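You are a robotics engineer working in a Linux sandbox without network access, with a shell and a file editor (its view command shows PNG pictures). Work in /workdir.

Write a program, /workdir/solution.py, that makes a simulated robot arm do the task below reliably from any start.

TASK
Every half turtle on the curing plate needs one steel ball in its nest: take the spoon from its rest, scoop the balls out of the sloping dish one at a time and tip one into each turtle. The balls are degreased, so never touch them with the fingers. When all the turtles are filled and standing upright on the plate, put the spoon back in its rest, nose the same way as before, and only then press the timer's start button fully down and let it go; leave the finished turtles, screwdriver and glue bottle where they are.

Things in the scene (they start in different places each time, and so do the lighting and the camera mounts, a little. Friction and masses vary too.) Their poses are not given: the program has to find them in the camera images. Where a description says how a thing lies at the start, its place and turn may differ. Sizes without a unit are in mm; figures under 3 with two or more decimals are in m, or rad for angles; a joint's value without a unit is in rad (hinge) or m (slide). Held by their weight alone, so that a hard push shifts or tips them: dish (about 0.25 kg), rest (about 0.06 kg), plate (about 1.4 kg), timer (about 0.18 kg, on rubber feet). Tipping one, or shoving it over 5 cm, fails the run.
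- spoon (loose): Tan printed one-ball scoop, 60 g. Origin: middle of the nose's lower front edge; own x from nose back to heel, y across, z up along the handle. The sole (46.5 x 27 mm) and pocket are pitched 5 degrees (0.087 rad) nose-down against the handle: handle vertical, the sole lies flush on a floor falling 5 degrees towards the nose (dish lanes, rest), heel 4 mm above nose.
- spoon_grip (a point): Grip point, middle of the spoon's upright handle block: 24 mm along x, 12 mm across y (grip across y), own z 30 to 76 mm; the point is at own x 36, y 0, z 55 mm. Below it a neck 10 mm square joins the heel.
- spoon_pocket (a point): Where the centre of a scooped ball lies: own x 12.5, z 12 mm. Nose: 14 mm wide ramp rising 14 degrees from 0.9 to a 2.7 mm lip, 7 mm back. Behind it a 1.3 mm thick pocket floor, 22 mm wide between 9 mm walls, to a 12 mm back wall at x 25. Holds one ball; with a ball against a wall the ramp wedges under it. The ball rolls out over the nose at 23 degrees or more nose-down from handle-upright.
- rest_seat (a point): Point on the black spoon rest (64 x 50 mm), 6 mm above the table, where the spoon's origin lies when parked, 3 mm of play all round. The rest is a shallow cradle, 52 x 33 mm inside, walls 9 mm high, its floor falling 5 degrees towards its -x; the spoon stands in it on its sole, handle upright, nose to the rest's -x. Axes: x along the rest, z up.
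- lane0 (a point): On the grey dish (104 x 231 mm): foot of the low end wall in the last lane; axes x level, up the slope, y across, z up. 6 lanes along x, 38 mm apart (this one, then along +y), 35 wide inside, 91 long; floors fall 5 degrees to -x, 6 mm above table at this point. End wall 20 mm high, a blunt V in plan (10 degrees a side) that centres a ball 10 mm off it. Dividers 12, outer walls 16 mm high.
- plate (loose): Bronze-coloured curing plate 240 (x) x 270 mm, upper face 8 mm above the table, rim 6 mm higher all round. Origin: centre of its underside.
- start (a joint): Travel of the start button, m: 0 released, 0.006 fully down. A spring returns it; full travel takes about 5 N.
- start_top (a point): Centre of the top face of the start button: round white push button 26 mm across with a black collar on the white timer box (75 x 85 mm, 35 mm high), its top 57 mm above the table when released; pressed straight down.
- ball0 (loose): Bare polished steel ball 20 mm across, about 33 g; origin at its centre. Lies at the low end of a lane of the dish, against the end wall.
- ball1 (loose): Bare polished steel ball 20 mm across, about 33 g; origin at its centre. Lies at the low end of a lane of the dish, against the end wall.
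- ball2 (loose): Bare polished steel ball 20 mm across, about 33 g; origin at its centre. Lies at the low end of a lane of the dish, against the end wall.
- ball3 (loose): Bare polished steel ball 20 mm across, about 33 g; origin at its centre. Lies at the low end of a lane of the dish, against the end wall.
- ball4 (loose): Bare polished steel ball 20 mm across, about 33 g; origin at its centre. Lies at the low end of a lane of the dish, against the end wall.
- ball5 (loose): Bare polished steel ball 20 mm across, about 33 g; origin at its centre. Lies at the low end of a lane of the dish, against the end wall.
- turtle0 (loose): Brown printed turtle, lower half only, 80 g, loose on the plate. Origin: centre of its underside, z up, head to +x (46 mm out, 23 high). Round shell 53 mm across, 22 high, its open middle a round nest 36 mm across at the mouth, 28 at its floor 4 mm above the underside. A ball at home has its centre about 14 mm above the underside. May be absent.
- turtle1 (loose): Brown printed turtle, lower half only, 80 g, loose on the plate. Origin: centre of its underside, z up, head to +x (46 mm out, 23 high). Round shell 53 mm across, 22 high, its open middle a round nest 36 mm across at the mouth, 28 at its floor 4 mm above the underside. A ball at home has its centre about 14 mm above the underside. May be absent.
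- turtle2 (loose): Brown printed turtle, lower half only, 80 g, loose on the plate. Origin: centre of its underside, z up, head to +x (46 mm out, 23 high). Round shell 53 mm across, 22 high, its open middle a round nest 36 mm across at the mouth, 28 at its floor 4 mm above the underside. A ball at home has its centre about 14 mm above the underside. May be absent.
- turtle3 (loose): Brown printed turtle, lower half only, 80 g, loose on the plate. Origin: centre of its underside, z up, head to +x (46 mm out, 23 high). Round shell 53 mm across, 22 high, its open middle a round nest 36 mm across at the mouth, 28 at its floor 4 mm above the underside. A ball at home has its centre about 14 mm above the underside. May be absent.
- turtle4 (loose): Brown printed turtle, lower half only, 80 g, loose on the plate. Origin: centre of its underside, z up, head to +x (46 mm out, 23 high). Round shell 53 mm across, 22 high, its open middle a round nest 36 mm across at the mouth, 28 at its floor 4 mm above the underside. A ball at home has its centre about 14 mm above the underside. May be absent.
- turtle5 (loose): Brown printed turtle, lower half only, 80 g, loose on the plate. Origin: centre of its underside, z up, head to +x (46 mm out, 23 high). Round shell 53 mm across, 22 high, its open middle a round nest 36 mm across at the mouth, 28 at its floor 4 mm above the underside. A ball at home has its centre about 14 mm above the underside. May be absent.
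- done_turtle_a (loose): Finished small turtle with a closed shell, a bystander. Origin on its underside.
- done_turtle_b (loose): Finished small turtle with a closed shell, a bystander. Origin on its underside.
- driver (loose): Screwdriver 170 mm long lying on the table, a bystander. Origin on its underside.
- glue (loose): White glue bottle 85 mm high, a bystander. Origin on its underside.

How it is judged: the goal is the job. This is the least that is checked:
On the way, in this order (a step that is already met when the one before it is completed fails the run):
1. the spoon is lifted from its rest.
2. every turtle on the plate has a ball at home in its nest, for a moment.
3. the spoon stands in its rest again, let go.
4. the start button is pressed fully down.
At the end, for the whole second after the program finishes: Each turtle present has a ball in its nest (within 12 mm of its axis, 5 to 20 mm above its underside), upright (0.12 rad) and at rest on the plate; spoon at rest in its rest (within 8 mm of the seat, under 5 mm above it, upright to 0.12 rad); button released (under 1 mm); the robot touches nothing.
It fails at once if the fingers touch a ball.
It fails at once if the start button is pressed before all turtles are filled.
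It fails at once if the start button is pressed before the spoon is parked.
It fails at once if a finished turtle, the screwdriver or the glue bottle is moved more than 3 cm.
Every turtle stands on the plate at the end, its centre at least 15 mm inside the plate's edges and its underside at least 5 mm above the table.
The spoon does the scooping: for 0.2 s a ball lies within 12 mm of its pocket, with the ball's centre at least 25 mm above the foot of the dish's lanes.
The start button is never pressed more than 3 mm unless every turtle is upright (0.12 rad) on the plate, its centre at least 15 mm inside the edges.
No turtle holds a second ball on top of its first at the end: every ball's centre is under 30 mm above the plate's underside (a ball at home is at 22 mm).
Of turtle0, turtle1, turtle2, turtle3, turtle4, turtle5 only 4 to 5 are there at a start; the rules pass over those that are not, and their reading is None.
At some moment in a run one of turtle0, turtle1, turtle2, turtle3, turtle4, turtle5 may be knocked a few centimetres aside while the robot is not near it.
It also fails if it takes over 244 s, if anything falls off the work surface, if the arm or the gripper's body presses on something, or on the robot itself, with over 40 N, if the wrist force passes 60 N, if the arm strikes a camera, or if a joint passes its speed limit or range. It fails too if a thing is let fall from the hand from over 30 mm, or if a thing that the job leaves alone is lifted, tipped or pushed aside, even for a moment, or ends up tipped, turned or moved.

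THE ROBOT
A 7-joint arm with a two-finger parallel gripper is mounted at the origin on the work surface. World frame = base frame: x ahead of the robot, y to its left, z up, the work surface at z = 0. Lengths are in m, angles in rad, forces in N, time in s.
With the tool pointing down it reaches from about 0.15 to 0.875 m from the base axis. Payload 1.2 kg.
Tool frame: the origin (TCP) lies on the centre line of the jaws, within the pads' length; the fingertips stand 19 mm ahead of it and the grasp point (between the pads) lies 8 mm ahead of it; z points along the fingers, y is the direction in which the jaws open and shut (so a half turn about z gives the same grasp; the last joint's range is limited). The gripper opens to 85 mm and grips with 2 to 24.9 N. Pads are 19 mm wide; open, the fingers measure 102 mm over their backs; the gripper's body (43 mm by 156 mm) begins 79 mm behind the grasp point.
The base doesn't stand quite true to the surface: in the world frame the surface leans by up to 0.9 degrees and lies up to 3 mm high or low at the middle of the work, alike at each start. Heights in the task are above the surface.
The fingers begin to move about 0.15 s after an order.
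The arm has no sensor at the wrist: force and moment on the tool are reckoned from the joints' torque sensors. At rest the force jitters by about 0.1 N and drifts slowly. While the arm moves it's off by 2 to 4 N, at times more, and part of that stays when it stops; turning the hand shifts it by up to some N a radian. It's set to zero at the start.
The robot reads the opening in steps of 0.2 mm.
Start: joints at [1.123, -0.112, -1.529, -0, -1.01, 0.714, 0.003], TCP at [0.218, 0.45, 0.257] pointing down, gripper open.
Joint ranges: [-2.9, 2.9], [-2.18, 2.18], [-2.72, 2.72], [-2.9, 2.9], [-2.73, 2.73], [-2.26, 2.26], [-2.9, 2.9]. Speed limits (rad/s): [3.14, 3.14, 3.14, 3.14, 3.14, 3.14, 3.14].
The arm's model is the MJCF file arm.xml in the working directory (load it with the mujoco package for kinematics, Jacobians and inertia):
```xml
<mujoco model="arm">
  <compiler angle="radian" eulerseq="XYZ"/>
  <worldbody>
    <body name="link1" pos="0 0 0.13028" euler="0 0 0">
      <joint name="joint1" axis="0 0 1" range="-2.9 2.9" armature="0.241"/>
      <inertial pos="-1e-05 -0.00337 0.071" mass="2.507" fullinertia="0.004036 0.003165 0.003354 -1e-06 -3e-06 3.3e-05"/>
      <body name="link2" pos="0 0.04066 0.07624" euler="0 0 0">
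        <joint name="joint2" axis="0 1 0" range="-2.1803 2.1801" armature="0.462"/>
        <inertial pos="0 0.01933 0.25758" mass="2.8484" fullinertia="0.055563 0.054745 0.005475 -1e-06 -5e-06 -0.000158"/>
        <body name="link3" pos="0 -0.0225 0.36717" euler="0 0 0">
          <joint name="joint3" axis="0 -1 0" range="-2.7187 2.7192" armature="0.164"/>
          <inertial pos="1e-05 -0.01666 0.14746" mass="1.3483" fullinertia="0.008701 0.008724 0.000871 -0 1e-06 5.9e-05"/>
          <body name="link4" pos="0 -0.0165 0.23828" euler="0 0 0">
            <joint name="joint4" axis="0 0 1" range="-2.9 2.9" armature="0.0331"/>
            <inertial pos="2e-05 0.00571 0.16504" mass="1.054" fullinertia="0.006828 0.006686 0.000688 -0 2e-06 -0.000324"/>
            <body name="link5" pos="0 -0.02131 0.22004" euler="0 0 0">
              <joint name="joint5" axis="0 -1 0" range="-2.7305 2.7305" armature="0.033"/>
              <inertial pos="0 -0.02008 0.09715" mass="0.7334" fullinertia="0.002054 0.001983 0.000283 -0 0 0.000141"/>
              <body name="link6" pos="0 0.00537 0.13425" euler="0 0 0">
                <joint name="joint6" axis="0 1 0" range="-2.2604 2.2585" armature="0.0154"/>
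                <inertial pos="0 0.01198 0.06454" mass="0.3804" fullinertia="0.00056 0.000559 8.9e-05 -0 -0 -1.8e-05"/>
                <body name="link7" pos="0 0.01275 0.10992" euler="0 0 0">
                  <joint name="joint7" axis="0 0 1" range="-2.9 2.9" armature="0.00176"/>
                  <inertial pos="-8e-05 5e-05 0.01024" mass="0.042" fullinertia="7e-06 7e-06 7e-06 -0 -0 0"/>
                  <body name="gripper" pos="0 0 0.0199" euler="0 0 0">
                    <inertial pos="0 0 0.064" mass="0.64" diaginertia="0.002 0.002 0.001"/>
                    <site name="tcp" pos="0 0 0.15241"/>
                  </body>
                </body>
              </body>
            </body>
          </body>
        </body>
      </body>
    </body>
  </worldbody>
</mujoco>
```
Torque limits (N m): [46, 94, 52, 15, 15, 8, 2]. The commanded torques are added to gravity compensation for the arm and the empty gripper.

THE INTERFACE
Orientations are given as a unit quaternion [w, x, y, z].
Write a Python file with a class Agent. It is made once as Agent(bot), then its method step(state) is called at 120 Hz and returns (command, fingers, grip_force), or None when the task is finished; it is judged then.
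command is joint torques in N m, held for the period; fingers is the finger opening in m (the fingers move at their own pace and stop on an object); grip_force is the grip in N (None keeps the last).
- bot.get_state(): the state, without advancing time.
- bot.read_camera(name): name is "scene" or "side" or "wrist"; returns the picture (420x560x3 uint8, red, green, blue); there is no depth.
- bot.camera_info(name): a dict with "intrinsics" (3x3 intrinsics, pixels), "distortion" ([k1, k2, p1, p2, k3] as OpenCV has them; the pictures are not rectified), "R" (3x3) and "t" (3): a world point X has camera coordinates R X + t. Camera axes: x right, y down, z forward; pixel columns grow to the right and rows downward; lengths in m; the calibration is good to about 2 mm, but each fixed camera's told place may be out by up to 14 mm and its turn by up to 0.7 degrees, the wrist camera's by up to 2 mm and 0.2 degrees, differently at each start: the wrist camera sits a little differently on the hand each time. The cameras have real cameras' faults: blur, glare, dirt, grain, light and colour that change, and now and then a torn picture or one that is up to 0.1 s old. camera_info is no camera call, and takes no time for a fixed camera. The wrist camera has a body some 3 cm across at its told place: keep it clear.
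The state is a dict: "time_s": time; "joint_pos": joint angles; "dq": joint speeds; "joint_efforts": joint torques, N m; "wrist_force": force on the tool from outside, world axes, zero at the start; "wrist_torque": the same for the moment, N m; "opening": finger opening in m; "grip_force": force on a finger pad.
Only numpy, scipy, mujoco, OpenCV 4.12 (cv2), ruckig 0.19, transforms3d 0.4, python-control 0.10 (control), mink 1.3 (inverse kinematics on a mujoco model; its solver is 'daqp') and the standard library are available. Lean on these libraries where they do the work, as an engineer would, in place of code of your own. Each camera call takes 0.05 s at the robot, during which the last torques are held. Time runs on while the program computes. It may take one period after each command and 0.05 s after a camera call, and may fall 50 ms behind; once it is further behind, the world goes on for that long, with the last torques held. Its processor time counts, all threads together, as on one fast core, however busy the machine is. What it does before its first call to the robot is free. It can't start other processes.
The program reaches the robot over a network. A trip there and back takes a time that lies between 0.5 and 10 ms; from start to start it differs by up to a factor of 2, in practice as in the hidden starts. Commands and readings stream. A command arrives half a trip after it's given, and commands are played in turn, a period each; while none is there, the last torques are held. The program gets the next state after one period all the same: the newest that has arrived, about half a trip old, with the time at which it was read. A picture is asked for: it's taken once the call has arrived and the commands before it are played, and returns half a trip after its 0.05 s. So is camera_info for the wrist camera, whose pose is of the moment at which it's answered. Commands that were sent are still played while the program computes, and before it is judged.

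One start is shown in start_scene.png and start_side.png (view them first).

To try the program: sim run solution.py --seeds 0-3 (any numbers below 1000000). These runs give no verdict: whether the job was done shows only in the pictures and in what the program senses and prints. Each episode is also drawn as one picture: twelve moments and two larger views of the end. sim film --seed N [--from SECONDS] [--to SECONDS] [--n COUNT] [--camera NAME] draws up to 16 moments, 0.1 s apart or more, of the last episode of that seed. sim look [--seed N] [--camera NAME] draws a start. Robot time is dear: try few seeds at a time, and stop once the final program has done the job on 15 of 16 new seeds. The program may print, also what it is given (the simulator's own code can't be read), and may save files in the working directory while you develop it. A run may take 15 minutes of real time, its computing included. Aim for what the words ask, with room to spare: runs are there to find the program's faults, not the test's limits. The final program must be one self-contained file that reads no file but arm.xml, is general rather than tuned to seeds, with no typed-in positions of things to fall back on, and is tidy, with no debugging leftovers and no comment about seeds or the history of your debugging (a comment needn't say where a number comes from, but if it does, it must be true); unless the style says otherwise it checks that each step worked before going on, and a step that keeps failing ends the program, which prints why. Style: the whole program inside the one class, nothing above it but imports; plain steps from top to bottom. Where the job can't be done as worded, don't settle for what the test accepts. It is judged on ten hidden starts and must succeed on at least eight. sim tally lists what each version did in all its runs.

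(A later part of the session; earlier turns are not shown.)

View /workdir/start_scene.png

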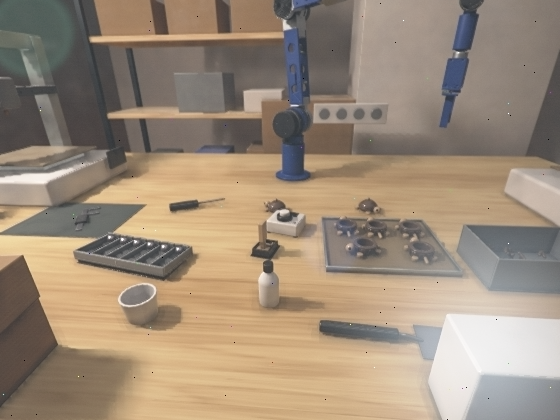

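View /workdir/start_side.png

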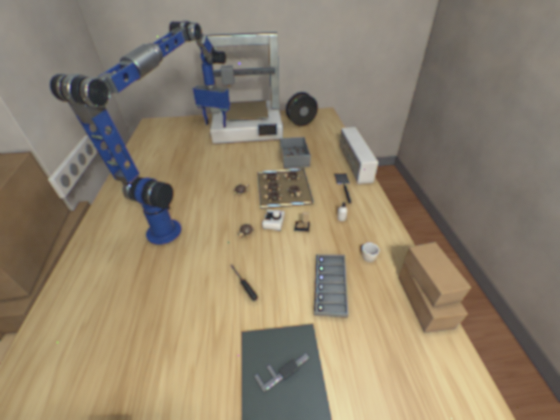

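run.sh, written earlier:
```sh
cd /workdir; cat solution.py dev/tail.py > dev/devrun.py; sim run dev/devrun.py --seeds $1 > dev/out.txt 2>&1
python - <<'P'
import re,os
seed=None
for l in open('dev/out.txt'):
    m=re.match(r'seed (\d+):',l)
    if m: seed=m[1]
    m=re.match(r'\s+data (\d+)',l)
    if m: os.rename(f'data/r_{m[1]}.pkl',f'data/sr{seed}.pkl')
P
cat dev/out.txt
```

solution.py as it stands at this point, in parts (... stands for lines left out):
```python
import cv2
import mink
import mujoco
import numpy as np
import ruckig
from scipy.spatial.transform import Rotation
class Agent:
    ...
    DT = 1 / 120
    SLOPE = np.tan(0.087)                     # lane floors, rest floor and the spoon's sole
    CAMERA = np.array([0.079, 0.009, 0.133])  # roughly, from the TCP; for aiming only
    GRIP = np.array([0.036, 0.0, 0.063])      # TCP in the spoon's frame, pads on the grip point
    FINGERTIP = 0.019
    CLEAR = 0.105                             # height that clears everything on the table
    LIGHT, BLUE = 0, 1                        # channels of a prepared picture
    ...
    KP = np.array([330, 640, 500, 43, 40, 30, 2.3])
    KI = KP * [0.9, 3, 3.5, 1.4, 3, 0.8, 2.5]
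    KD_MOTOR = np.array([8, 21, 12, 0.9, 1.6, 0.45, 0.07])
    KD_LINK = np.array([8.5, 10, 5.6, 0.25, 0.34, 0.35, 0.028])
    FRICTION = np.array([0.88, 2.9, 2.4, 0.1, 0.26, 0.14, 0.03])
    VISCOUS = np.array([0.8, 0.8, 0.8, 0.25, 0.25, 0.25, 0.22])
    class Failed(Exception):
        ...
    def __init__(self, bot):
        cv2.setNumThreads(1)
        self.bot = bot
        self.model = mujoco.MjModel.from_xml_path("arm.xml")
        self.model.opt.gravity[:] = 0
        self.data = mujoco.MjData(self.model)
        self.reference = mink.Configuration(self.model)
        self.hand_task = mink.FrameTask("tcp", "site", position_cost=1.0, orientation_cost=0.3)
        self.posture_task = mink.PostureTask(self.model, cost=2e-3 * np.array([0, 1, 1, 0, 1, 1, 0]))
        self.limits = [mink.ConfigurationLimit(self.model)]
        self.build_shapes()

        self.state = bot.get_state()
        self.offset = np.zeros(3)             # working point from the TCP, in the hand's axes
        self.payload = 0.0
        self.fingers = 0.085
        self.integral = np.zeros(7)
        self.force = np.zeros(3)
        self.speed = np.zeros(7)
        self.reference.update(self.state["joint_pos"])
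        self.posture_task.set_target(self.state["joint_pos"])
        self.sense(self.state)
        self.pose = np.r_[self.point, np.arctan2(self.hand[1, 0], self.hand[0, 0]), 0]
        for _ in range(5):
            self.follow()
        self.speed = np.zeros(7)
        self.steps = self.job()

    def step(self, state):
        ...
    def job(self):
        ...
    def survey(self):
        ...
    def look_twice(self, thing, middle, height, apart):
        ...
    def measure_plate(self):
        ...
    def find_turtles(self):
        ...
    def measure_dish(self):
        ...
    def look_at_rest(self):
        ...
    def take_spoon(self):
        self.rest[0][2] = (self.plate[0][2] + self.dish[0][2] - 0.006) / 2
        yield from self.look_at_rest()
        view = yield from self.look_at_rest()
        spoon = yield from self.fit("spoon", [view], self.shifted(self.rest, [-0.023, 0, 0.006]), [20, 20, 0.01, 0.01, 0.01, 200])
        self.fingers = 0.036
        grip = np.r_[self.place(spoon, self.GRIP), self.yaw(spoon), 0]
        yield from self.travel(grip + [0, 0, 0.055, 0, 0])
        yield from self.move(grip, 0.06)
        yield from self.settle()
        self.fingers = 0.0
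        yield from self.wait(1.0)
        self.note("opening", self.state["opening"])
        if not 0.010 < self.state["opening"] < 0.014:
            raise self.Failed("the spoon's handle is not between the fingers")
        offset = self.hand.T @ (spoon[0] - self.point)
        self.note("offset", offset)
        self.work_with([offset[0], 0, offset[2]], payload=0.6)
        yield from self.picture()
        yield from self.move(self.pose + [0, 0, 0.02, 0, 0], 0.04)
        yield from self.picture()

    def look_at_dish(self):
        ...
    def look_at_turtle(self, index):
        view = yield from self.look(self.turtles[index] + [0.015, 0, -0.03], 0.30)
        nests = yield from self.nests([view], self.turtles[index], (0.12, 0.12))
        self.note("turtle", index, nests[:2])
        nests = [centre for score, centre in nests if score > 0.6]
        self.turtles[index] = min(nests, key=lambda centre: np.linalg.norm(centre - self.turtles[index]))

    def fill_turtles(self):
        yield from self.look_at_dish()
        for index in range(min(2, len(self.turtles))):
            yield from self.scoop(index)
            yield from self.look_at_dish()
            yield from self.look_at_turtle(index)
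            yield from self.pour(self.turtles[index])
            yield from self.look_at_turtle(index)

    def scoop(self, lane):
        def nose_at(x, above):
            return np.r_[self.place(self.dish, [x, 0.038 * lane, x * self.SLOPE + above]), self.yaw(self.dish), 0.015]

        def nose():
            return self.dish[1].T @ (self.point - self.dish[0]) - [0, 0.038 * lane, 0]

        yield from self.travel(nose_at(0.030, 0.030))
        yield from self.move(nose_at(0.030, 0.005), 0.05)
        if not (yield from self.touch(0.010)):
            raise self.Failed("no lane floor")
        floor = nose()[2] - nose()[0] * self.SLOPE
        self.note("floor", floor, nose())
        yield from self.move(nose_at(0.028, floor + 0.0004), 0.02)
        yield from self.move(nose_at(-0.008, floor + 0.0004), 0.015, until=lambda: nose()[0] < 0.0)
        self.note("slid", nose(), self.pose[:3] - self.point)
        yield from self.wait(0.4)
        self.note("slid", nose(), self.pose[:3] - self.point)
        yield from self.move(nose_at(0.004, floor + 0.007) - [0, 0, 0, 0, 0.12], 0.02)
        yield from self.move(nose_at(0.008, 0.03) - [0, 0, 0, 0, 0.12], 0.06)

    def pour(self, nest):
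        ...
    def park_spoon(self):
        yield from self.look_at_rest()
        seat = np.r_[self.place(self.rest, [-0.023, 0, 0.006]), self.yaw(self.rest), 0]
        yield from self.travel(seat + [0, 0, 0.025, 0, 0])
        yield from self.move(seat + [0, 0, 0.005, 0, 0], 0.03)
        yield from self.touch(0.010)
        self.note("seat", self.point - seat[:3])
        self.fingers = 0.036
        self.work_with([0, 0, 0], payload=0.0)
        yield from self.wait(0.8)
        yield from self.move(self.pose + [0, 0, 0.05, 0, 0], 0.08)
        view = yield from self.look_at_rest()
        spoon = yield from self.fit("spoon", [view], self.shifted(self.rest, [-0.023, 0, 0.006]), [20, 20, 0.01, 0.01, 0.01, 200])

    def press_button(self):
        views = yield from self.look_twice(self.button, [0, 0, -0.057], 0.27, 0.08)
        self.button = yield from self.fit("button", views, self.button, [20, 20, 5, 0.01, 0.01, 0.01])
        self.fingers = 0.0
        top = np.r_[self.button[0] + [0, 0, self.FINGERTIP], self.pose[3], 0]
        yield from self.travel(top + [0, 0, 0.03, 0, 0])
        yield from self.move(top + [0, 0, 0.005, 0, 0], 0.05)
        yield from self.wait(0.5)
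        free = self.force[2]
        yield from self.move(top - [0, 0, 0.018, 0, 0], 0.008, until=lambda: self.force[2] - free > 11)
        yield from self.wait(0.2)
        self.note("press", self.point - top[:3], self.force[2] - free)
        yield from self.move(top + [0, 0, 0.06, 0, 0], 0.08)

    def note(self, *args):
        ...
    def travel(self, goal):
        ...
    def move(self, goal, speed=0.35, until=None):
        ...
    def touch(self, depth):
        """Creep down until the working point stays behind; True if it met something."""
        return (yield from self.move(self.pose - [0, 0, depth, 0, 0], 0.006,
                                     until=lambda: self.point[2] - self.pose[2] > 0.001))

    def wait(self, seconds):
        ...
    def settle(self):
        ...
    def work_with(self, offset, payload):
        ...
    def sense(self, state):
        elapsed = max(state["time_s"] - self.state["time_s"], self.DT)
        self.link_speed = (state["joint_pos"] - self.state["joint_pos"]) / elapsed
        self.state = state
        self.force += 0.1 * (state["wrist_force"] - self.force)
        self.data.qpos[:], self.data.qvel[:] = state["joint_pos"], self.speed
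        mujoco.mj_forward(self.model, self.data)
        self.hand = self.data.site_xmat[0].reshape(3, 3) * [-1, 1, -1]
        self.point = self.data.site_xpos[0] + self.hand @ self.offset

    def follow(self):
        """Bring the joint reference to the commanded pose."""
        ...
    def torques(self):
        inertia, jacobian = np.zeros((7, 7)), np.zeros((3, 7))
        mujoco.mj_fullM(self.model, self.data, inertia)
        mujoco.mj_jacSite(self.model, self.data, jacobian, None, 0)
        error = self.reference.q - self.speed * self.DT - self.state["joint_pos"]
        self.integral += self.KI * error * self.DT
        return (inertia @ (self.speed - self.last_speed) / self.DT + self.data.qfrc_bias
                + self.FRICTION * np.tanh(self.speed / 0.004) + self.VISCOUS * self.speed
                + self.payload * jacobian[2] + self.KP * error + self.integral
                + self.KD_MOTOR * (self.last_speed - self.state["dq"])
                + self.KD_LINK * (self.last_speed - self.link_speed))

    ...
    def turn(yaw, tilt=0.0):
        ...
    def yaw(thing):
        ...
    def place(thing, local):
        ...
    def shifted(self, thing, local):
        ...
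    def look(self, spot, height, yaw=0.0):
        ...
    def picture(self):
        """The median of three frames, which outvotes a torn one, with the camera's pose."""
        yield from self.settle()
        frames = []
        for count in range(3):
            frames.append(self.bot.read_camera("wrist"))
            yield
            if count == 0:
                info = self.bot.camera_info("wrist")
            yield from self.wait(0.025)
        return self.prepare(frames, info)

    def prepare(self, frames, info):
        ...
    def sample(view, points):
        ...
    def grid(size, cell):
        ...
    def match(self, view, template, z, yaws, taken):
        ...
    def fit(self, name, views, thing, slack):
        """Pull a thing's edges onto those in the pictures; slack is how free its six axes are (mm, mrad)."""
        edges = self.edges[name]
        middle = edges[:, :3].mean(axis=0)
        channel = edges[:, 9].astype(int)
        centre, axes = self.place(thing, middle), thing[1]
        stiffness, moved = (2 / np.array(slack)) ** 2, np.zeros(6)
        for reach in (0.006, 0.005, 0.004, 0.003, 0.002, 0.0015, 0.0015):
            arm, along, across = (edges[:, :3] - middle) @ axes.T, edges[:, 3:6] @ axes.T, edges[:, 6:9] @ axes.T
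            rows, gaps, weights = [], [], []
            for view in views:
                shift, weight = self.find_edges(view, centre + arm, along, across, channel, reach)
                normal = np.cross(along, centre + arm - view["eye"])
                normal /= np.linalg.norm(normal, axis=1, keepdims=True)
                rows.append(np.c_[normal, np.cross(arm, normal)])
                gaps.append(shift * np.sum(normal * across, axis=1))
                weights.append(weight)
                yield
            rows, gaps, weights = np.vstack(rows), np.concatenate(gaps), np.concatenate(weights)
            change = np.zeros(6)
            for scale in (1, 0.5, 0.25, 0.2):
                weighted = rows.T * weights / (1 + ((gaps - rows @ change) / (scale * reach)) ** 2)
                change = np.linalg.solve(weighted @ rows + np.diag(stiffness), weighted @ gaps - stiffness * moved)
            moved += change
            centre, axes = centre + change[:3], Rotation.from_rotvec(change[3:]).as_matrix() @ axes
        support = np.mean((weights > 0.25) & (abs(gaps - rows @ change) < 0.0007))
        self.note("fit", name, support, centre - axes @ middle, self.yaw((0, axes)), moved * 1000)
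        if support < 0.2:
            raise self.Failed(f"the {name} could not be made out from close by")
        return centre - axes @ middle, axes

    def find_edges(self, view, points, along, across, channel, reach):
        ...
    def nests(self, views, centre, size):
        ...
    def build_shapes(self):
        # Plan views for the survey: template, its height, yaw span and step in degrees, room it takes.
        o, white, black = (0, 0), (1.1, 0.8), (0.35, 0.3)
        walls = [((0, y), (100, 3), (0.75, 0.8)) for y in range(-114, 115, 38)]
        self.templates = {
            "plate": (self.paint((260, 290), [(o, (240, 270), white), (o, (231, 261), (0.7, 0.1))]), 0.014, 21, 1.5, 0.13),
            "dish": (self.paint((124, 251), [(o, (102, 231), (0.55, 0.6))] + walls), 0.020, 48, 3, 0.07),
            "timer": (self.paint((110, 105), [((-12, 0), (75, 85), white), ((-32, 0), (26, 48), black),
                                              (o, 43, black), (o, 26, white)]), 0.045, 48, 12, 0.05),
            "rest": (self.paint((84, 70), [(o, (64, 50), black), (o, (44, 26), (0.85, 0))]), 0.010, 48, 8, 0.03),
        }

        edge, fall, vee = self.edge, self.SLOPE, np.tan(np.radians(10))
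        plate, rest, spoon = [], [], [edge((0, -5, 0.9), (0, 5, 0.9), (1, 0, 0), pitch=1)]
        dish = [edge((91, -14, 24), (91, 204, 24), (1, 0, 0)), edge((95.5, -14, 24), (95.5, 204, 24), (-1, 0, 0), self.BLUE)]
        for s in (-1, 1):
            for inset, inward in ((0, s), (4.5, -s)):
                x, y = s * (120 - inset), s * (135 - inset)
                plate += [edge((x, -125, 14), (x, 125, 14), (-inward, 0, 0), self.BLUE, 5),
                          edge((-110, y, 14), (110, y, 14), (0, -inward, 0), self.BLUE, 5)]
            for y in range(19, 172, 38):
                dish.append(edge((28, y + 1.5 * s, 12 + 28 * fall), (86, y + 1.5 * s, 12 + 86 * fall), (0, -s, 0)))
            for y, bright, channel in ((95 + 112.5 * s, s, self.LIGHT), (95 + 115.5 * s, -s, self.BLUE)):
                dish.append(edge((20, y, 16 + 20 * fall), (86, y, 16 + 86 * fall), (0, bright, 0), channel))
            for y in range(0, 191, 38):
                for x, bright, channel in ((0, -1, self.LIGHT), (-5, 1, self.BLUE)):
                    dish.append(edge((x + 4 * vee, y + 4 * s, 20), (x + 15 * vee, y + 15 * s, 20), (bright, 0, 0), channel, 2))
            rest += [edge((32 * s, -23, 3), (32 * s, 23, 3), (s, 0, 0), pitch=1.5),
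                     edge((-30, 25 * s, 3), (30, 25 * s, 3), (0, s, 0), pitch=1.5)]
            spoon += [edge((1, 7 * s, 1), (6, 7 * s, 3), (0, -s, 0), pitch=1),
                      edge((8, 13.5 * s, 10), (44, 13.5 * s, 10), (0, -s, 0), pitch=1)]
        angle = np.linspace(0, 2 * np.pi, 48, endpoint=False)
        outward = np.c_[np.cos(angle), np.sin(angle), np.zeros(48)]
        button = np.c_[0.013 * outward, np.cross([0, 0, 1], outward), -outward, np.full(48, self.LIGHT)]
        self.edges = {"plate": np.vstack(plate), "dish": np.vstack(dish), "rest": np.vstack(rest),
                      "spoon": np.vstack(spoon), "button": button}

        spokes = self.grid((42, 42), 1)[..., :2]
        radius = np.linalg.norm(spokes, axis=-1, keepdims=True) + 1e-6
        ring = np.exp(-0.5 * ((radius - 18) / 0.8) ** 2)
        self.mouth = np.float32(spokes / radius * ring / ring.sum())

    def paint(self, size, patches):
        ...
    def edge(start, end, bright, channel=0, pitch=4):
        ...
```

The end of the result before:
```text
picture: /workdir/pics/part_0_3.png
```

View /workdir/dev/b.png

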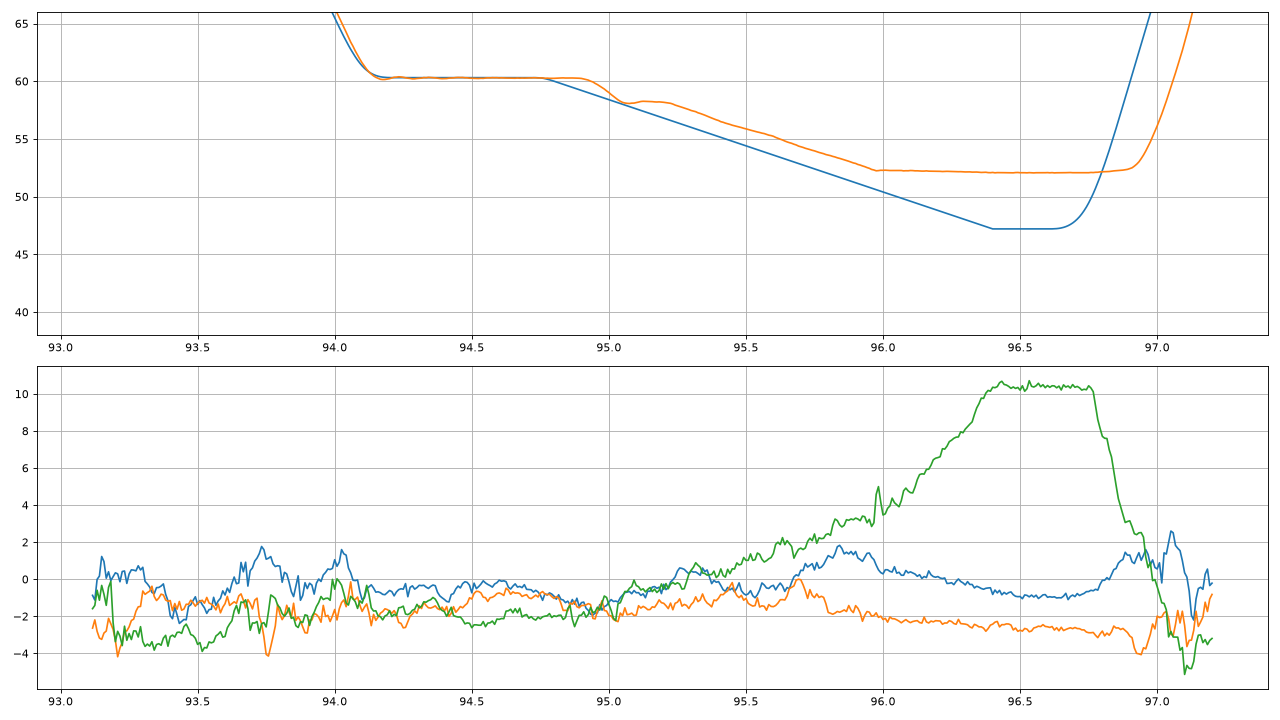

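```bash
cd /workdir; python - <<'E'
s=open('solution.py').read()
def rep(a,b,n=1):
    global s
    assert s.count(a)>=1,a
    s=s.replace(a,b)
rep('''        offset = self.hand.T @ (spoon[0] - self.point)
        self.note("offset", offset)
        self.work_with([offset[0], 0, offset[2]], payload=0.6)
        yield from self.picture()
        yield from self.move(self.pose + [0, 0, 0.02, 0, 0], 0.04)
        yield from self.picture()
''','''        offset = self.hand.T @ (spoon[0] - self.point) * [1, 0, 1]
        self.work_with(offset, payload=0.6)
        yield from self.move(self.pose + [0, 0, 0.02, 0, 0], 0.04)
        view = yield from self.picture()
        held = yield from self.fit("handle", [view], (self.point, self.hand), [0.01, 20, 0.01, 0.01, 0.01, 0.01])
        self.work_with(offset + view_hand(self, held), payload=0.6)
'''.replace('''        held = yield from self.fit("handle", [view], (self.point, self.hand), [0.01, 20, 0.01, 0.01, 0.01, 0.01])
        self.work_with(offset + view_hand(self, held), payload=0.6)
''','''        held = view["spoon"]
        seen = yield from self.fit("handle", [view], held, [0.01, 20, 0.01, 0.01, 0.01, 0.01])
        self.work_with(offset + held[1].T @ (seen[0] - held[0]), payload=0.6)
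        self.note("offset", self.offset)
'''))
rep('''info = self.bot.camera_info("wrist")
''','''info = dict(self.bot.camera_info("wrist"), spoon=(self.point, self.hand))
''')
rep('''        stiffness, moved = (2 / np.array(slack)) ** 2, np.zeros(6)
''','''        own = np.kron(np.eye(2), axes)
        stiffness, moved = own @ np.diag((2 / np.array(slack)) ** 2) @ own.T, np.zeros(6)
''')
rep("np.diag(stiffness), weighted @ gaps - stiffness * moved","stiffness, weighted @ gaps - stiffness @ moved")
# dish drawn flat, then pitched
rep("edge((91, -14, 24), (91, 204, 24), (1, 0, 0)), edge((95.5, -14, 24), (95.5, 204, 24)","edge((91, -14, 16), (91, 204, 16), (1, 0, 0)), edge((95.5, -14, 16), (95.5, 204, 16)")
rep("12 + 28 * fall","12");rep("12 + 86 * fall","12");rep("16 + 20 * fall","16");rep("16 + 86 * fall","16")
rep("edge, fall, vee = self.edge, self.SLOPE, np.tan","edge, vee = self.edge, np.tan")
rep('''"dish": np.vstack(dish), "rest": np.vstack(rest),
                      "spoon": np.vstack(spoon), "button": button}''','''"dish": dish, "rest": np.vstack(rest),
                      "spoon": np.vstack(spoon), "handle": np.vstack(handle), "button": button}''')
rep('''        angle = np.linspace(0, 2''','''            handle += [edge((48, 6 * s, 52), (48, 6 * s, 68), (0, -s, 0), pitch=1),
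                       edge((36, 6 * s, 75), (46, 6 * s, 75), (0, -s, 0), pitch=1)]
        dish = np.vstack(dish)                # drawn with level floors; now give it its slope
        dish[:, :9] = dish[:, :9] @ np.kron(np.eye(3), self.turn(0, np.arctan(self.SLOPE)).T)
        angle = np.linspace(0, 2''')
rep("plate, rest, spoon = [], [], [","plate, rest, handle, spoon = [], [], [], [")
rep('''        return (yield from self.move(self.pose - [0, 0, depth, 0, 0], 0.006,
                                     until=lambda: self.point[2] - self.pose[2] > 0.001))''','''        start = self.point[2]
        return (yield from self.move(self.pose - [0, 0, depth, 0, 0], 0.006, until=lambda: (
            self.pose[2] + 0.001 < self.point[2] < start - 0.001 and self.velocity[2] > -0.002)))''')
rep('''        self.point = self.data.site_xpos[0] + self.hand @ self.offset
''','''        self.point = self.data.site_xpos[0] + self.hand @ self.offset
        mujoco.mj_jacSite(self.model, self.data, self.jacobian, None, 0)
        self.velocity += 0.15 * (self.jacobian @ self.link_speed - self.velocity)
''')
rep("inertia, jacobian = np.zeros((7, 7)), np.zeros((3, 7))","inertia = np.zeros((7, 7))")
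rep("        mujoco.mj_jacSite(self.model, self.data, jacobian, None, 0)\n","")
rep("self.payload * jacobian[2]","self.payload * self.jacobian[2]")
rep("        self.force = np.zeros(3)\n","        self.force = np.zeros(3)\n        self.velocity = np.zeros(3)\n        self.jacobian = np.zeros((3, 7))\n")
rep("range(min(2, len(self.turtles)))","range(len(self.turtles))")
rep("until=lambda: nose()[0] < 0.0)","until=lambda: nose()[0] < 0.001)")
rep("nose_at(-0.008,","nose_at(-0.005,")
rep("        yield from self.wait(0.4)\n        self.note(\"slid\", nose(), self.pose[:3] - self.point)\n","        yield from self.wait(0.3)\n")
rep("self.look(self.turtles[index] + [0.015, 0, -0.03], 0.30)","self.look(self.turtles[index] + [0.015, 0, -0.03], 0.30, np.arctan2(self.turtles[index][1], self.turtles[index][0]))")
rep("top + [0, 0, 0.005, 0, 0], 0.05","top + [0, 0, 0.009, 0, 0], 0.05")
rep('''        yield from self.look_at_rest()
        view = yield from self.look_at_rest()
        spoon''','''        view = yield from self.look_at_rest()
        spoon''')
rep('''        yield from self.look_at_rest()
        seat =''','''        yield from self.look(self.place(self.plate, [-0.02, 0, 0]), 0.42, self.yaw(self.plate))
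        yield from self.look_at_rest()
        seat =''')
open('solution.py','w').write(s)
E
bash dev/run.sh 1-2; bash dev/run.sh 6
```

```text
seed 1: ran (146.24 s, 0.23 s of it while the program computed)
  peaks (forces smoothed over 0.04 s; joint_speed as a share of its limit): {'wrist_N': 12.59, 'joint_speed': 0.35}
  printed:
    8.6 plate 0.6702 [ 0.5109 -0.2984  0.014 ] -0.0262
    10.2 dish 0.5722 [0.5287 0.2447 0.02  ] 0.5236
    10.7 timer 0.8112 [ 0.5515 -0.0274  0.045 ] -0.2094
    11.4 rest 0.7332 [0.6251 0.0845 0.01  ] -0.1396
    15.5 fit plate 0.4036 [ 0.5117 -0.2981 -0.0021] -0.0241 [ 0.7632  0.28   -2.1407  1.6838 -1.7561  2.0935]
    15.5 nests [(0.893774151802063, array([ 0.4658, -0.29  ,  0.0278])), (0.8936905860900879, array([ 0.4597, -0.3769,  0.0276])), (0.7620195150375366, array([ 0.561 , -0.2423,  0.028 ])), (0.7503390312194824, array([ 0.5581, -0.3613,  0.0278])), (0.4064038395881653, array([ 0.5828, -0.4169,  0.0278])), (0.3788244128227234, array([ 0.5881, -0.282 ,  0.028 ]))]
    19.8 fit dish 0.8665 [0.5407 0.138  0.0064] 0.5377 [ 1.1327 -2.5361  0.621   2.4381 -2.8759 14.0752]
    21.6 fit rest 0.7569 [ 0.6238  0.0824 -0.0009] -0.1007 [-1.2618 -2.0499  0.     -0.     -0.     38.9207]
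    21.6 fit spoon 0.9485 [0.602  0.0845 0.0051] -0.0939 [ 1.0989 -0.1139  0.      0.      0.      6.7888]
    25.2 opening 0.0118
    26.4 fit handle 0.8393 [0.6033 0.0866 0.0244] -0.0933 [ 0.1883  2.012  -0.0006  0.      0.     -0.    ]
    26.4 offset [-0.0356  0.002  -0.0631]
    29.4 fit dish 0.8686 [0.5405 0.138  0.0064] 0.5374 [-0.1543 -0.0485 -0.0006  0.0007  0.0006 -0.2446]
    33.3 floor -0.0018 [ 0.0301 -0.0005  0.0008]
    35.2 slid [ 0.001  -0.0002 -0.0017] [-0.0015 -0.0006  0.0002]
    40.0 fit dish 0.8623 [0.538  0.137  0.0064] 0.5204 [ -0.7733  -0.827   -0.0043   0.0486   0.0422 -17.0516]
    43.2 turtle 0 [(0.9108041524887085, array([ 0.5245, -0.3065,  0.0279])), (0.771471381187439, array([ 0.4668, -0.2901,  0.0278]))]
    51.5 turtle 0 [(0.9121670722961426, array([ 0.5235, -0.3064,  0.0279])), (0.7997246384620667, array([ 0.4649, -0.289 ,  0.0278]))]
    56.6 floor -0.002 [0.0301 0.0001 0.0007]
    58.6 slid [ 0.001  -0.0002 -0.0018] [-0.0022 -0.0011  0.0001]
    63.2 fit dish 0.8581 [0.5349 0.1356 0.0064] 0.5051 [ -1.4383  -1.3042  -0.0074   0.0435   0.0377 -15.2404]
    66.3 turtle 1 [(0.885364294052124, array([ 0.4617, -0.377 ,  0.0276])), (0.36863023042678833, array([ 0.4562, -0.3168,  0.0277]))]
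    74.7 turtle 1 [(0.8845077753067017, array([ 0.4598, -0.3759,  0.0276])), (0.37266576290130615, array([ 0.4602, -0.3169,  0.0277]))]
    80.1 floor -0.0021 [ 0.0299 -0.0002  0.0005]
    82.2 slid [ 0.001   0.0003 -0.0019] [-0.0029 -0.002  -0.    ]
    87.3 fit dish 0.8792 [0.5322 0.1341 0.0064] 0.4996 [-2.1659 -1.4464 -0.0098  0.0158  0.0137 -5.5393]
    89.9 turtle 2 [(0.8289121389389038, array([ 0.562 , -0.2433,  0.028 ])), (0.3962486982345581, array([ 0.5014, -0.2679,  0.0279]))]
    98.4 turtle 2 [(0.8637673854827881, array([ 0.561 , -0.2423,  0.028 ])), (0.473776638507843, array([ 0.5235, -0.3024,  0.0279]))]
    103.6 floor -0.0022 [ 0.0298 -0.0006  0.0004]
    105.7 slid [ 0.0009  0.0004 -0.002 ] [-0.0027 -0.0019 -0.    ]
    110.3 fit dish 0.8581 [0.5305 0.1331 0.0063] 0.5085 [-2.6658 -1.0734 -0.0103 -0.0254 -0.022   8.9114]
    113.5 turtle 3 [(0.9182062149047852, array([ 0.5235, -0.3054,  0.0279])), (0.4344676733016968, array([ 0.4985, -0.3879,  0.0277]))]
    121.9 turtle 3 [(0.9198538064956665, array([ 0.4639, -0.288 ,  0.0278])), (0.888810396194458, array([ 0.5215, -0.3054,  0.0279]))]
    127.2 fit rest 0.7917 [ 0.6245  0.0823 -0.0009] -0.0991 [ 0.7124 -0.0833  0.     -0.     -0.      1.641 ]
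    131.6 seat [-0.0002  0.0001 -0.    ]
    135.3 fit rest 0.6875 [ 0.6241  0.0824 -0.0009] -0.103 [-0.4021  0.1005  0.      0.     -0.     -3.9262]
    135.4 fit spoon 0.8351 [0.6019 0.0847 0.0051] -0.102 [ 0.6161 -0.1063  0.     -0.     -0.      0.9993]
    138.8 fit button 0.7083 [ 0.5505 -0.0287  0.0538] -0.2094 [-0.9743 -1.3006 -3.2428 -0.      0.      0.    ]
    143.7 press [-0.0001  0.0001 -0.003 ] 12.2597
    Done: 4 turtles filled, spoon parked, timer started.
    data 1799215909922076783
seed 2: stopped at 164.86 s: the program stopped with an error, or used up its computing time (164.86 s)
  peaks (forces smoothed over 0.04 s; joint_speed as a share of its limit): {'wrist_N': 14.75, 'joint_speed': 0.35}
  printed:
    Traceback (most recent call last):
      File "/workdir/dev/devrun.py", line 563, in step
        if r is None: s.dump(); print('data',s.tag); return None
                      ~~~~~~^^
      File "/workdir/dev/devrun.py", line 559, in dump
        pickle.dump(dict(log=np.array(s.log),pics=s.pics,notes=s.notes),open(f'data/r_{s.tag}.pkl','wb'))
        ~~~~~~~~~~~^^^^^^^^^^^^^^^^^^^^^^^^^^^^^^^^^^^^^^^^^^^^^^^^^^^^^^^^^^^^^^^^^^^^^^^^^^^^^^^^^^^^^^
    OSError: [Errno 27] File too large
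    8.6 plate 0.6489 [0.6206 0.2089 0.014 ] -0.1309
    10.2 dish 0.8536 [ 0.6167 -0.2216  0.02  ] 0.0524
    10.7 timer 0.7715 [0.4351 0.0157 0.045 ] 0.2094
    11.3 rest 0.8381 [0.5875 0.0233 0.01  ] 0.0
    16.7 fit plate 0.4349 [ 0.6212  0.2085 -0.0004] -0.1336 [ 0.5751 -0.4314 -0.3885  0.8279 -0.5543 -2.7333]
    16.7 nests [(0.8573051691055298, array([0.5591, 0.1371, 0.0295])), (0.8548725843429565, array([0.5659, 0.2179, 0.0296])), (0.8547853231430054, array([0.5871, 0.2928, 0.0297])), (0.8070881366729736, array([0.6693, 0.2141, 0.0296])), (0.601899266242981, array([0.6675, 0.1175, 0.0296])), (0.38864049315452576, array([0.7255, 0.2116, 0.0297]))]
    21.2 fit dish 0.8856 [ 0.5785 -0.3193  0.0051] 0.0419 [  1.718   -1.0592  -0.6042   1.9517  -3.1077 -10.4384]
    23.3 fit rest 0.7083 [ 0.5871  0.0238 -0.0007] -0.0402 [ -0.3164   0.4655  -0.      -0.      -0.     -40.1871]
    23.4 fit spoon 0.8866 [0.5637 0.025  0.0053] -0.0417 [-0.4213  0.245   0.      0.     -0.     -1.5209]
    26.9 opening 0.0118
    28.1 fit handle 0.9107 [0.5642 0.0253 0.0246] -0.0417 [0.0113 0.2722 0.0001 0.     0.     0.    ]
    28.1 offset [-0.0356  0.0003 -0.0631]
    31.3 fit dish 0.8496 [ 0.579  -0.3184  0.0051] 0.0439 [ 0.2901  1.0218  0.0029 -0.0063 -0.0039  2.0294]
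    35.0 floor -0.0006 [0.029  0.0006 0.0019]
    37.0 slid [ 0.001   0.0012 -0.0007] [ 0.0005 -0.0012  0.0006]
    41.9 fit dish 0.8326 [ 0.579  -0.3192  0.0051] 0.0427 [ 0.1105 -0.8114 -0.0012  0.0039  0.0024 -1.2411]
    44.2 turtle 0 [(0.851016640663147, array([0.559 , 0.1361, 0.0295])), (0.40311768651008606, array([0.5434, 0.1856, 0.0295]))]
    52.4 turtle 0 [(0.8767639398574829, array([0.559 , 0.1361, 0.0295])), (0.4161590337753296, array([0.5434, 0.1856, 0.0295]))]
    57.1 floor -0.0007 [0.029  0.001  0.0019]
    59.1 slid [ 0.0009  0.0004 -0.0007] [ 0.0019 -0.0003  0.0007]
    63.9 fit dish 0.8581 [ 0.5789 -0.3191  0.0051] 0.0424 [-0.0381  0.0637  0.      0.0011  0.0007 -0.3397]
    66.4 turtle 1 [(0.8540368676185608, array([0.5668, 0.2168, 0.0296])), (0.3944443464279175, array([0.5845, 0.2659, 0.0296]))]
    74.9 turtle 1 [(0.8822195529937744, array([0.5658, 0.2169, 0.0296])), (0.3605751097202301, array([0.5844, 0.2649, 0.0296]))]
    79.6 floor -0.0006 [0.0291 0.0002 0.0019]
    81.7 slid [ 0.001   0.0015 -0.0007] [ 0.0011 -0.0015  0.0006]
    86.5 fit dish 0.8581 [ 0.5791 -0.3183  0.0051] 0.0433 [ 0.0523  0.8588  0.0018 -0.0028 -0.0017  0.8935]
    89.6 turtle 2 [(0.8638966083526611, array([0.5879, 0.2916, 0.0297])), (0.8418917059898376, array([0.6415, 0.2471, 0.0297]))]
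    97.6 turtle 2 [(0.8870273232460022, array([0.587 , 0.2918, 0.0297])), (0.859352707862854, array([0.6424, 0.246 , 0.0297]))]
    102.4 floor -0.0006 [ 0.0291 -0.0003  0.002 ]
    104.7 slid [ 0.001   0.0014 -0.0007] [-0.0013 -0.0015  0.0005]
    109.5 fit dish 0.8665 [ 0.579  -0.3184  0.0051] 0.0433 [-0.0638 -0.1    -0.0004 -0.0002 -0.0001  0.0532]
    112.0 turtle 3 [(0.8416309356689453, array([0.6416, 0.2481, 0.0297])), (0.250837117433548, array([0.6076, 0.2052, 0.0296]))]
    120.7 turtle 3 [(0.8963685035705566, array([0.587 , 0.2918, 0.0297])), (0.8574007749557495, array([0.6414, 0.2461, 0.0297]))]
    125.3 floor -0.0006 [0.0289 0.0006 0.0019]
    127.3 slid [ 0.001   0.0001 -0.0006] [ 0.002  -0.      0.0007]
    132.6 fit dish 0.8602 [ 0.5787 -0.3189  0.0051] 0.0423 [-0.2653 -0.6238 -0.002   0.0031  0.0019 -0.9807]
    134.8 turtle 4 [(0.876429557800293, array([0.6673, 0.1165, 0.0296])), (0.36672675609588623, array([0.7106, 0.0703, 0.0295]))]
    143.0 turtle 4 [(0.8872092962265015, array([0.6663, 0.1166, 0.0296])), (0.3603311777114868, array([0.7094, 0.0695, 0.0295]))]
    147.5 fit rest 0.8542 [ 0.5874  0.0241 -0.0007] -0.039 [ 0.2469  0.3108  0.      0.     -0.      1.1447]
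    151.9 seat [ 0.     -0.0004  0.0001]
    155.6 fit rest 0.8264 [ 0.5873  0.0239 -0.0007] -0.0413 [-0.0859 -0.1771 -0.     -0.     -0.     -2.2763]
    155.6 fit spoon 0.9691 [0.5644 0.0243 0.0053] -0.0448 [ 0.0362 -0.5951  0.      0.     -0.     -3.4711]
    159.0 fit button 0.7292 [0.43   0.0153 0.0526] 0.2094 [-5.1244 -0.4106 -4.446  -0.     -0.      0.    ]
    163.7 press [-0.0001  0.0003 -0.0028] 13.2228
    Done: 5 turtles filled, spoon parked, timer started.
seed 1 drawn, picture: /workdir/pics/film_13_1.png
seed 2 drawn, picture: /workdir/pics/film_13_2.png
2 run
seed 6: stopped at 165.96 s: the program stopped with an error, or used up its computing time (165.96 s)
  peaks (forces smoothed over 0.04 s; joint_speed as a share of its limit): {'wrist_N': 13.49, 'joint_speed': 0.31}
  printed:
    Traceback (most recent call last):
      File "/workdir/dev/devrun.py", line 563, in step
        if r is None: s.dump(); print('data',s.tag); return None
                      ~~~~~~^^
      File "/workdir/dev/devrun.py", line 559, in dump
        pickle.dump(dict(log=np.array(s.log),pics=s.pics,notes=s.notes),open(f'data/r_{s.tag}.pkl','wb'))
        ~~~~~~~~~~~^^^^^^^^^^^^^^^^^^^^^^^^^^^^^^^^^^^^^^^^^^^^^^^^^^^^^^^^^^^^^^^^^^^^^^^^^^^^^^^^^^^^^^
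    OSError: [Errno 27] File too large
    8.6 plate 0.5833 [0.5111 0.1668 0.014 ] -0.0524
    10.2 dish 0.7317 [ 0.5476 -0.3267  0.02  ] -0.2618
    10.7 timer 0.799 [ 0.5154 -0.1123  0.045 ] -0.4189
    11.3 rest 0.8355 [ 0.5741 -0.0353  0.01  ] -0.2793
    15.5 fit plate 0.4375 [0.5103 0.167  0.0002] -0.0493 [-0.8124  0.1591  0.2335  1.7829 -0.3214  3.049 ]
    15.6 nests [(0.8817545175552368, array([0.4605, 0.2334, 0.0303])), (0.8801338076591492, array([0.5502, 0.0818, 0.0301])), (0.8741664886474609, array([0.4552, 0.1246, 0.0301])), (0.7734476327896118, array([0.5604, 0.1684, 0.0303])), (0.7595990896224976, array([0.565 , 0.2413, 0.0304])), (0.35485899448394775, array([0.5065, 0.109 , 0.0301]))]
    20.0 fit dish 0.8581 [ 0.4834 -0.4083  0.0052] -0.2347 [ 0.6309  0.4796  0.0542  5.4365 -5.5363 27.1493]
    22.1 fit rest 0.75 [ 0.5731 -0.0344 -0.0003] -0.2937 [ -1.0119   0.8998   0.      -0.      -0.     -14.4249]
    22.2 fit spoon 0.8866 [ 0.5507 -0.0276  0.0057] -0.3011 [-0.408  -0.0537  0.      0.     -0.     -7.4184]
    25.6 opening 0.0118
    26.8 fit handle 0.9821 [ 0.5508 -0.0281  0.025 ] -0.3014 [-0.0309 -0.0994  0.0001  0.     -0.      0.    ]
    26.8 offset [-0.036  -0.0001 -0.0631]
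    30.3 fit dish 0.8517 [ 0.4832 -0.4084  0.0052] -0.2351 [-0.154  -0.1381 -0.0016  0.0021  0.0021 -0.3869]
    34.1 floor -0.0014 [ 0.0292 -0.0003  0.0012]
    36.4 slid [ 0.001   0.0009 -0.0014] [-0.0031 -0.0002  0.0002]
    41.2 fit dish 0.8157 [ 0.4822 -0.4078  0.0052] -0.2426 [-0.4466  0.1038 -0.0019  0.0413  0.042  -7.5814]
    43.8 turtle 0 [(0.8892375230789185, array([0.4606, 0.2354, 0.0303])), (0.8788555860519409, array([0.4688, 0.178 , 0.0302]))]
    52.2 turtle 0 [(0.8957973718643188, array([0.4596, 0.2355, 0.0303])), (0.8749878406524658, array([0.4688, 0.178 , 0.0302]))]
    57.4 floor -0.0014 [ 0.0296 -0.0001  0.0011]
    59.7 slid [ 0.001   0.0001 -0.0014] [-0.0034  0.0007  0.0002]
    64.2 fit dish 0.7966 [ 0.481  -0.4074  0.0052] -0.2472 [-0.7749  0.1168 -0.0036  0.0247  0.0252 -4.5411]
    66.6 turtle 1 [(0.8690471649169922, array([0.5512, 0.0818, 0.0301])), (0.3084372580051422, array([0.6002, 0.0413, 0.03  ]))]
    74.6 turtle 1 [(0.8856949806213379, array([0.5502, 0.0818, 0.0301])), (0.28156721591949463, array([0.6012, 0.0413, 0.03  ]))]
    79.4 floor -0.0016 [0.0297 0.0003 0.001 ]
    81.7 slid [ 0.001  -0.0004 -0.0015] [-0.0033  0.0013  0.0001]
    86.4 fit dish 0.7754 [ 0.4798 -0.4073  0.0052] -0.2487 [-1.1027 -0.0893 -0.0065  0.0083  0.0084 -1.5193]
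    88.8 turtle 2 [(0.866690456867218, array([0.4679, 0.179 , 0.0302])), (0.468289315700531, array([0.5085, 0.0889, 0.0301]))]
    96.8 turtle 2 [(0.9053954482078552, array([0.4596, 0.2355, 0.0303])), (0.8748337030410767, array([0.4669, 0.1791, 0.0302]))]
    101.7 floor -0.0016 [0.0303 0.0008 0.001 ]
    104.0 slid [ 0.001  -0.0003 -0.0016] [-0.0034  0.0012  0.0001]
    109.2 fit dish 0.7945 [ 0.4793 -0.4075  0.0052] -0.244 [-0.9358  0.1297 -0.0044 -0.0255 -0.026   4.6847]
    111.7 turtle 3 [(0.8658825755119324, array([0.5614, 0.1674, 0.0303])), (0.4854815602302551, array([0.5069, 0.1781, 0.0303]))]
    120.1 turtle 3 [(0.8804885149002075, array([0.5603, 0.1664, 0.0302])), (0.4562586843967438, array([0.5069, 0.1791, 0.0303]))]
    125.0 floor -0.0017 [0.0305 0.0007 0.0009]
    127.2 slid [ 0.001  -0.0005 -0.0016] [-0.0021  0.0011  0.0002]
    132.4 fit dish 0.7797 [ 0.4791 -0.4079  0.0052] -0.2371 [-0.6681  0.113  -0.0031 -0.0376 -0.0382  6.8993]
    135.1 turtle 4 [(0.8691429495811462, array([0.566 , 0.2402, 0.0304])), (0.4741414189338684, array([0.5773, 0.1856, 0.0303]))]
    143.9 turtle 4 [(0.8890206813812256, array([0.565 , 0.2403, 0.0304])), (0.46563291549682617, array([0.5763, 0.1857, 0.0303]))]
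    148.2 fit rest 0.8889 [ 0.5734 -0.0346 -0.0003] -0.2921 [ 0.3162 -0.2236  0.     -0.     -0.      1.5626]
    152.6 seat [-0.     -0.0002  0.0001]
    156.3 fit rest 0.8542 [ 0.5729 -0.0345 -0.0003] -0.2926 [-0.449   0.1357  0.     -0.     -0.     -0.4703]
    156.4 fit spoon 0.9175 [ 0.5509 -0.0281  0.0057] -0.2849 [ 0.0269 -0.1492  0.     -0.     -0.      7.6695]
    159.8 fit button 0.7396 [ 0.5134 -0.1142  0.054 ] -0.4189 [-1.9719 -1.8924 -2.9625  0.     -0.      0.    ]
    164.8 press [ 0.      0.     -0.0039] 13.284
    Done: 5 turtles filled, spoon parked, timer started.
seed 6 drawn, picture: /workdir/pics/film_14_6.png
1 run
```

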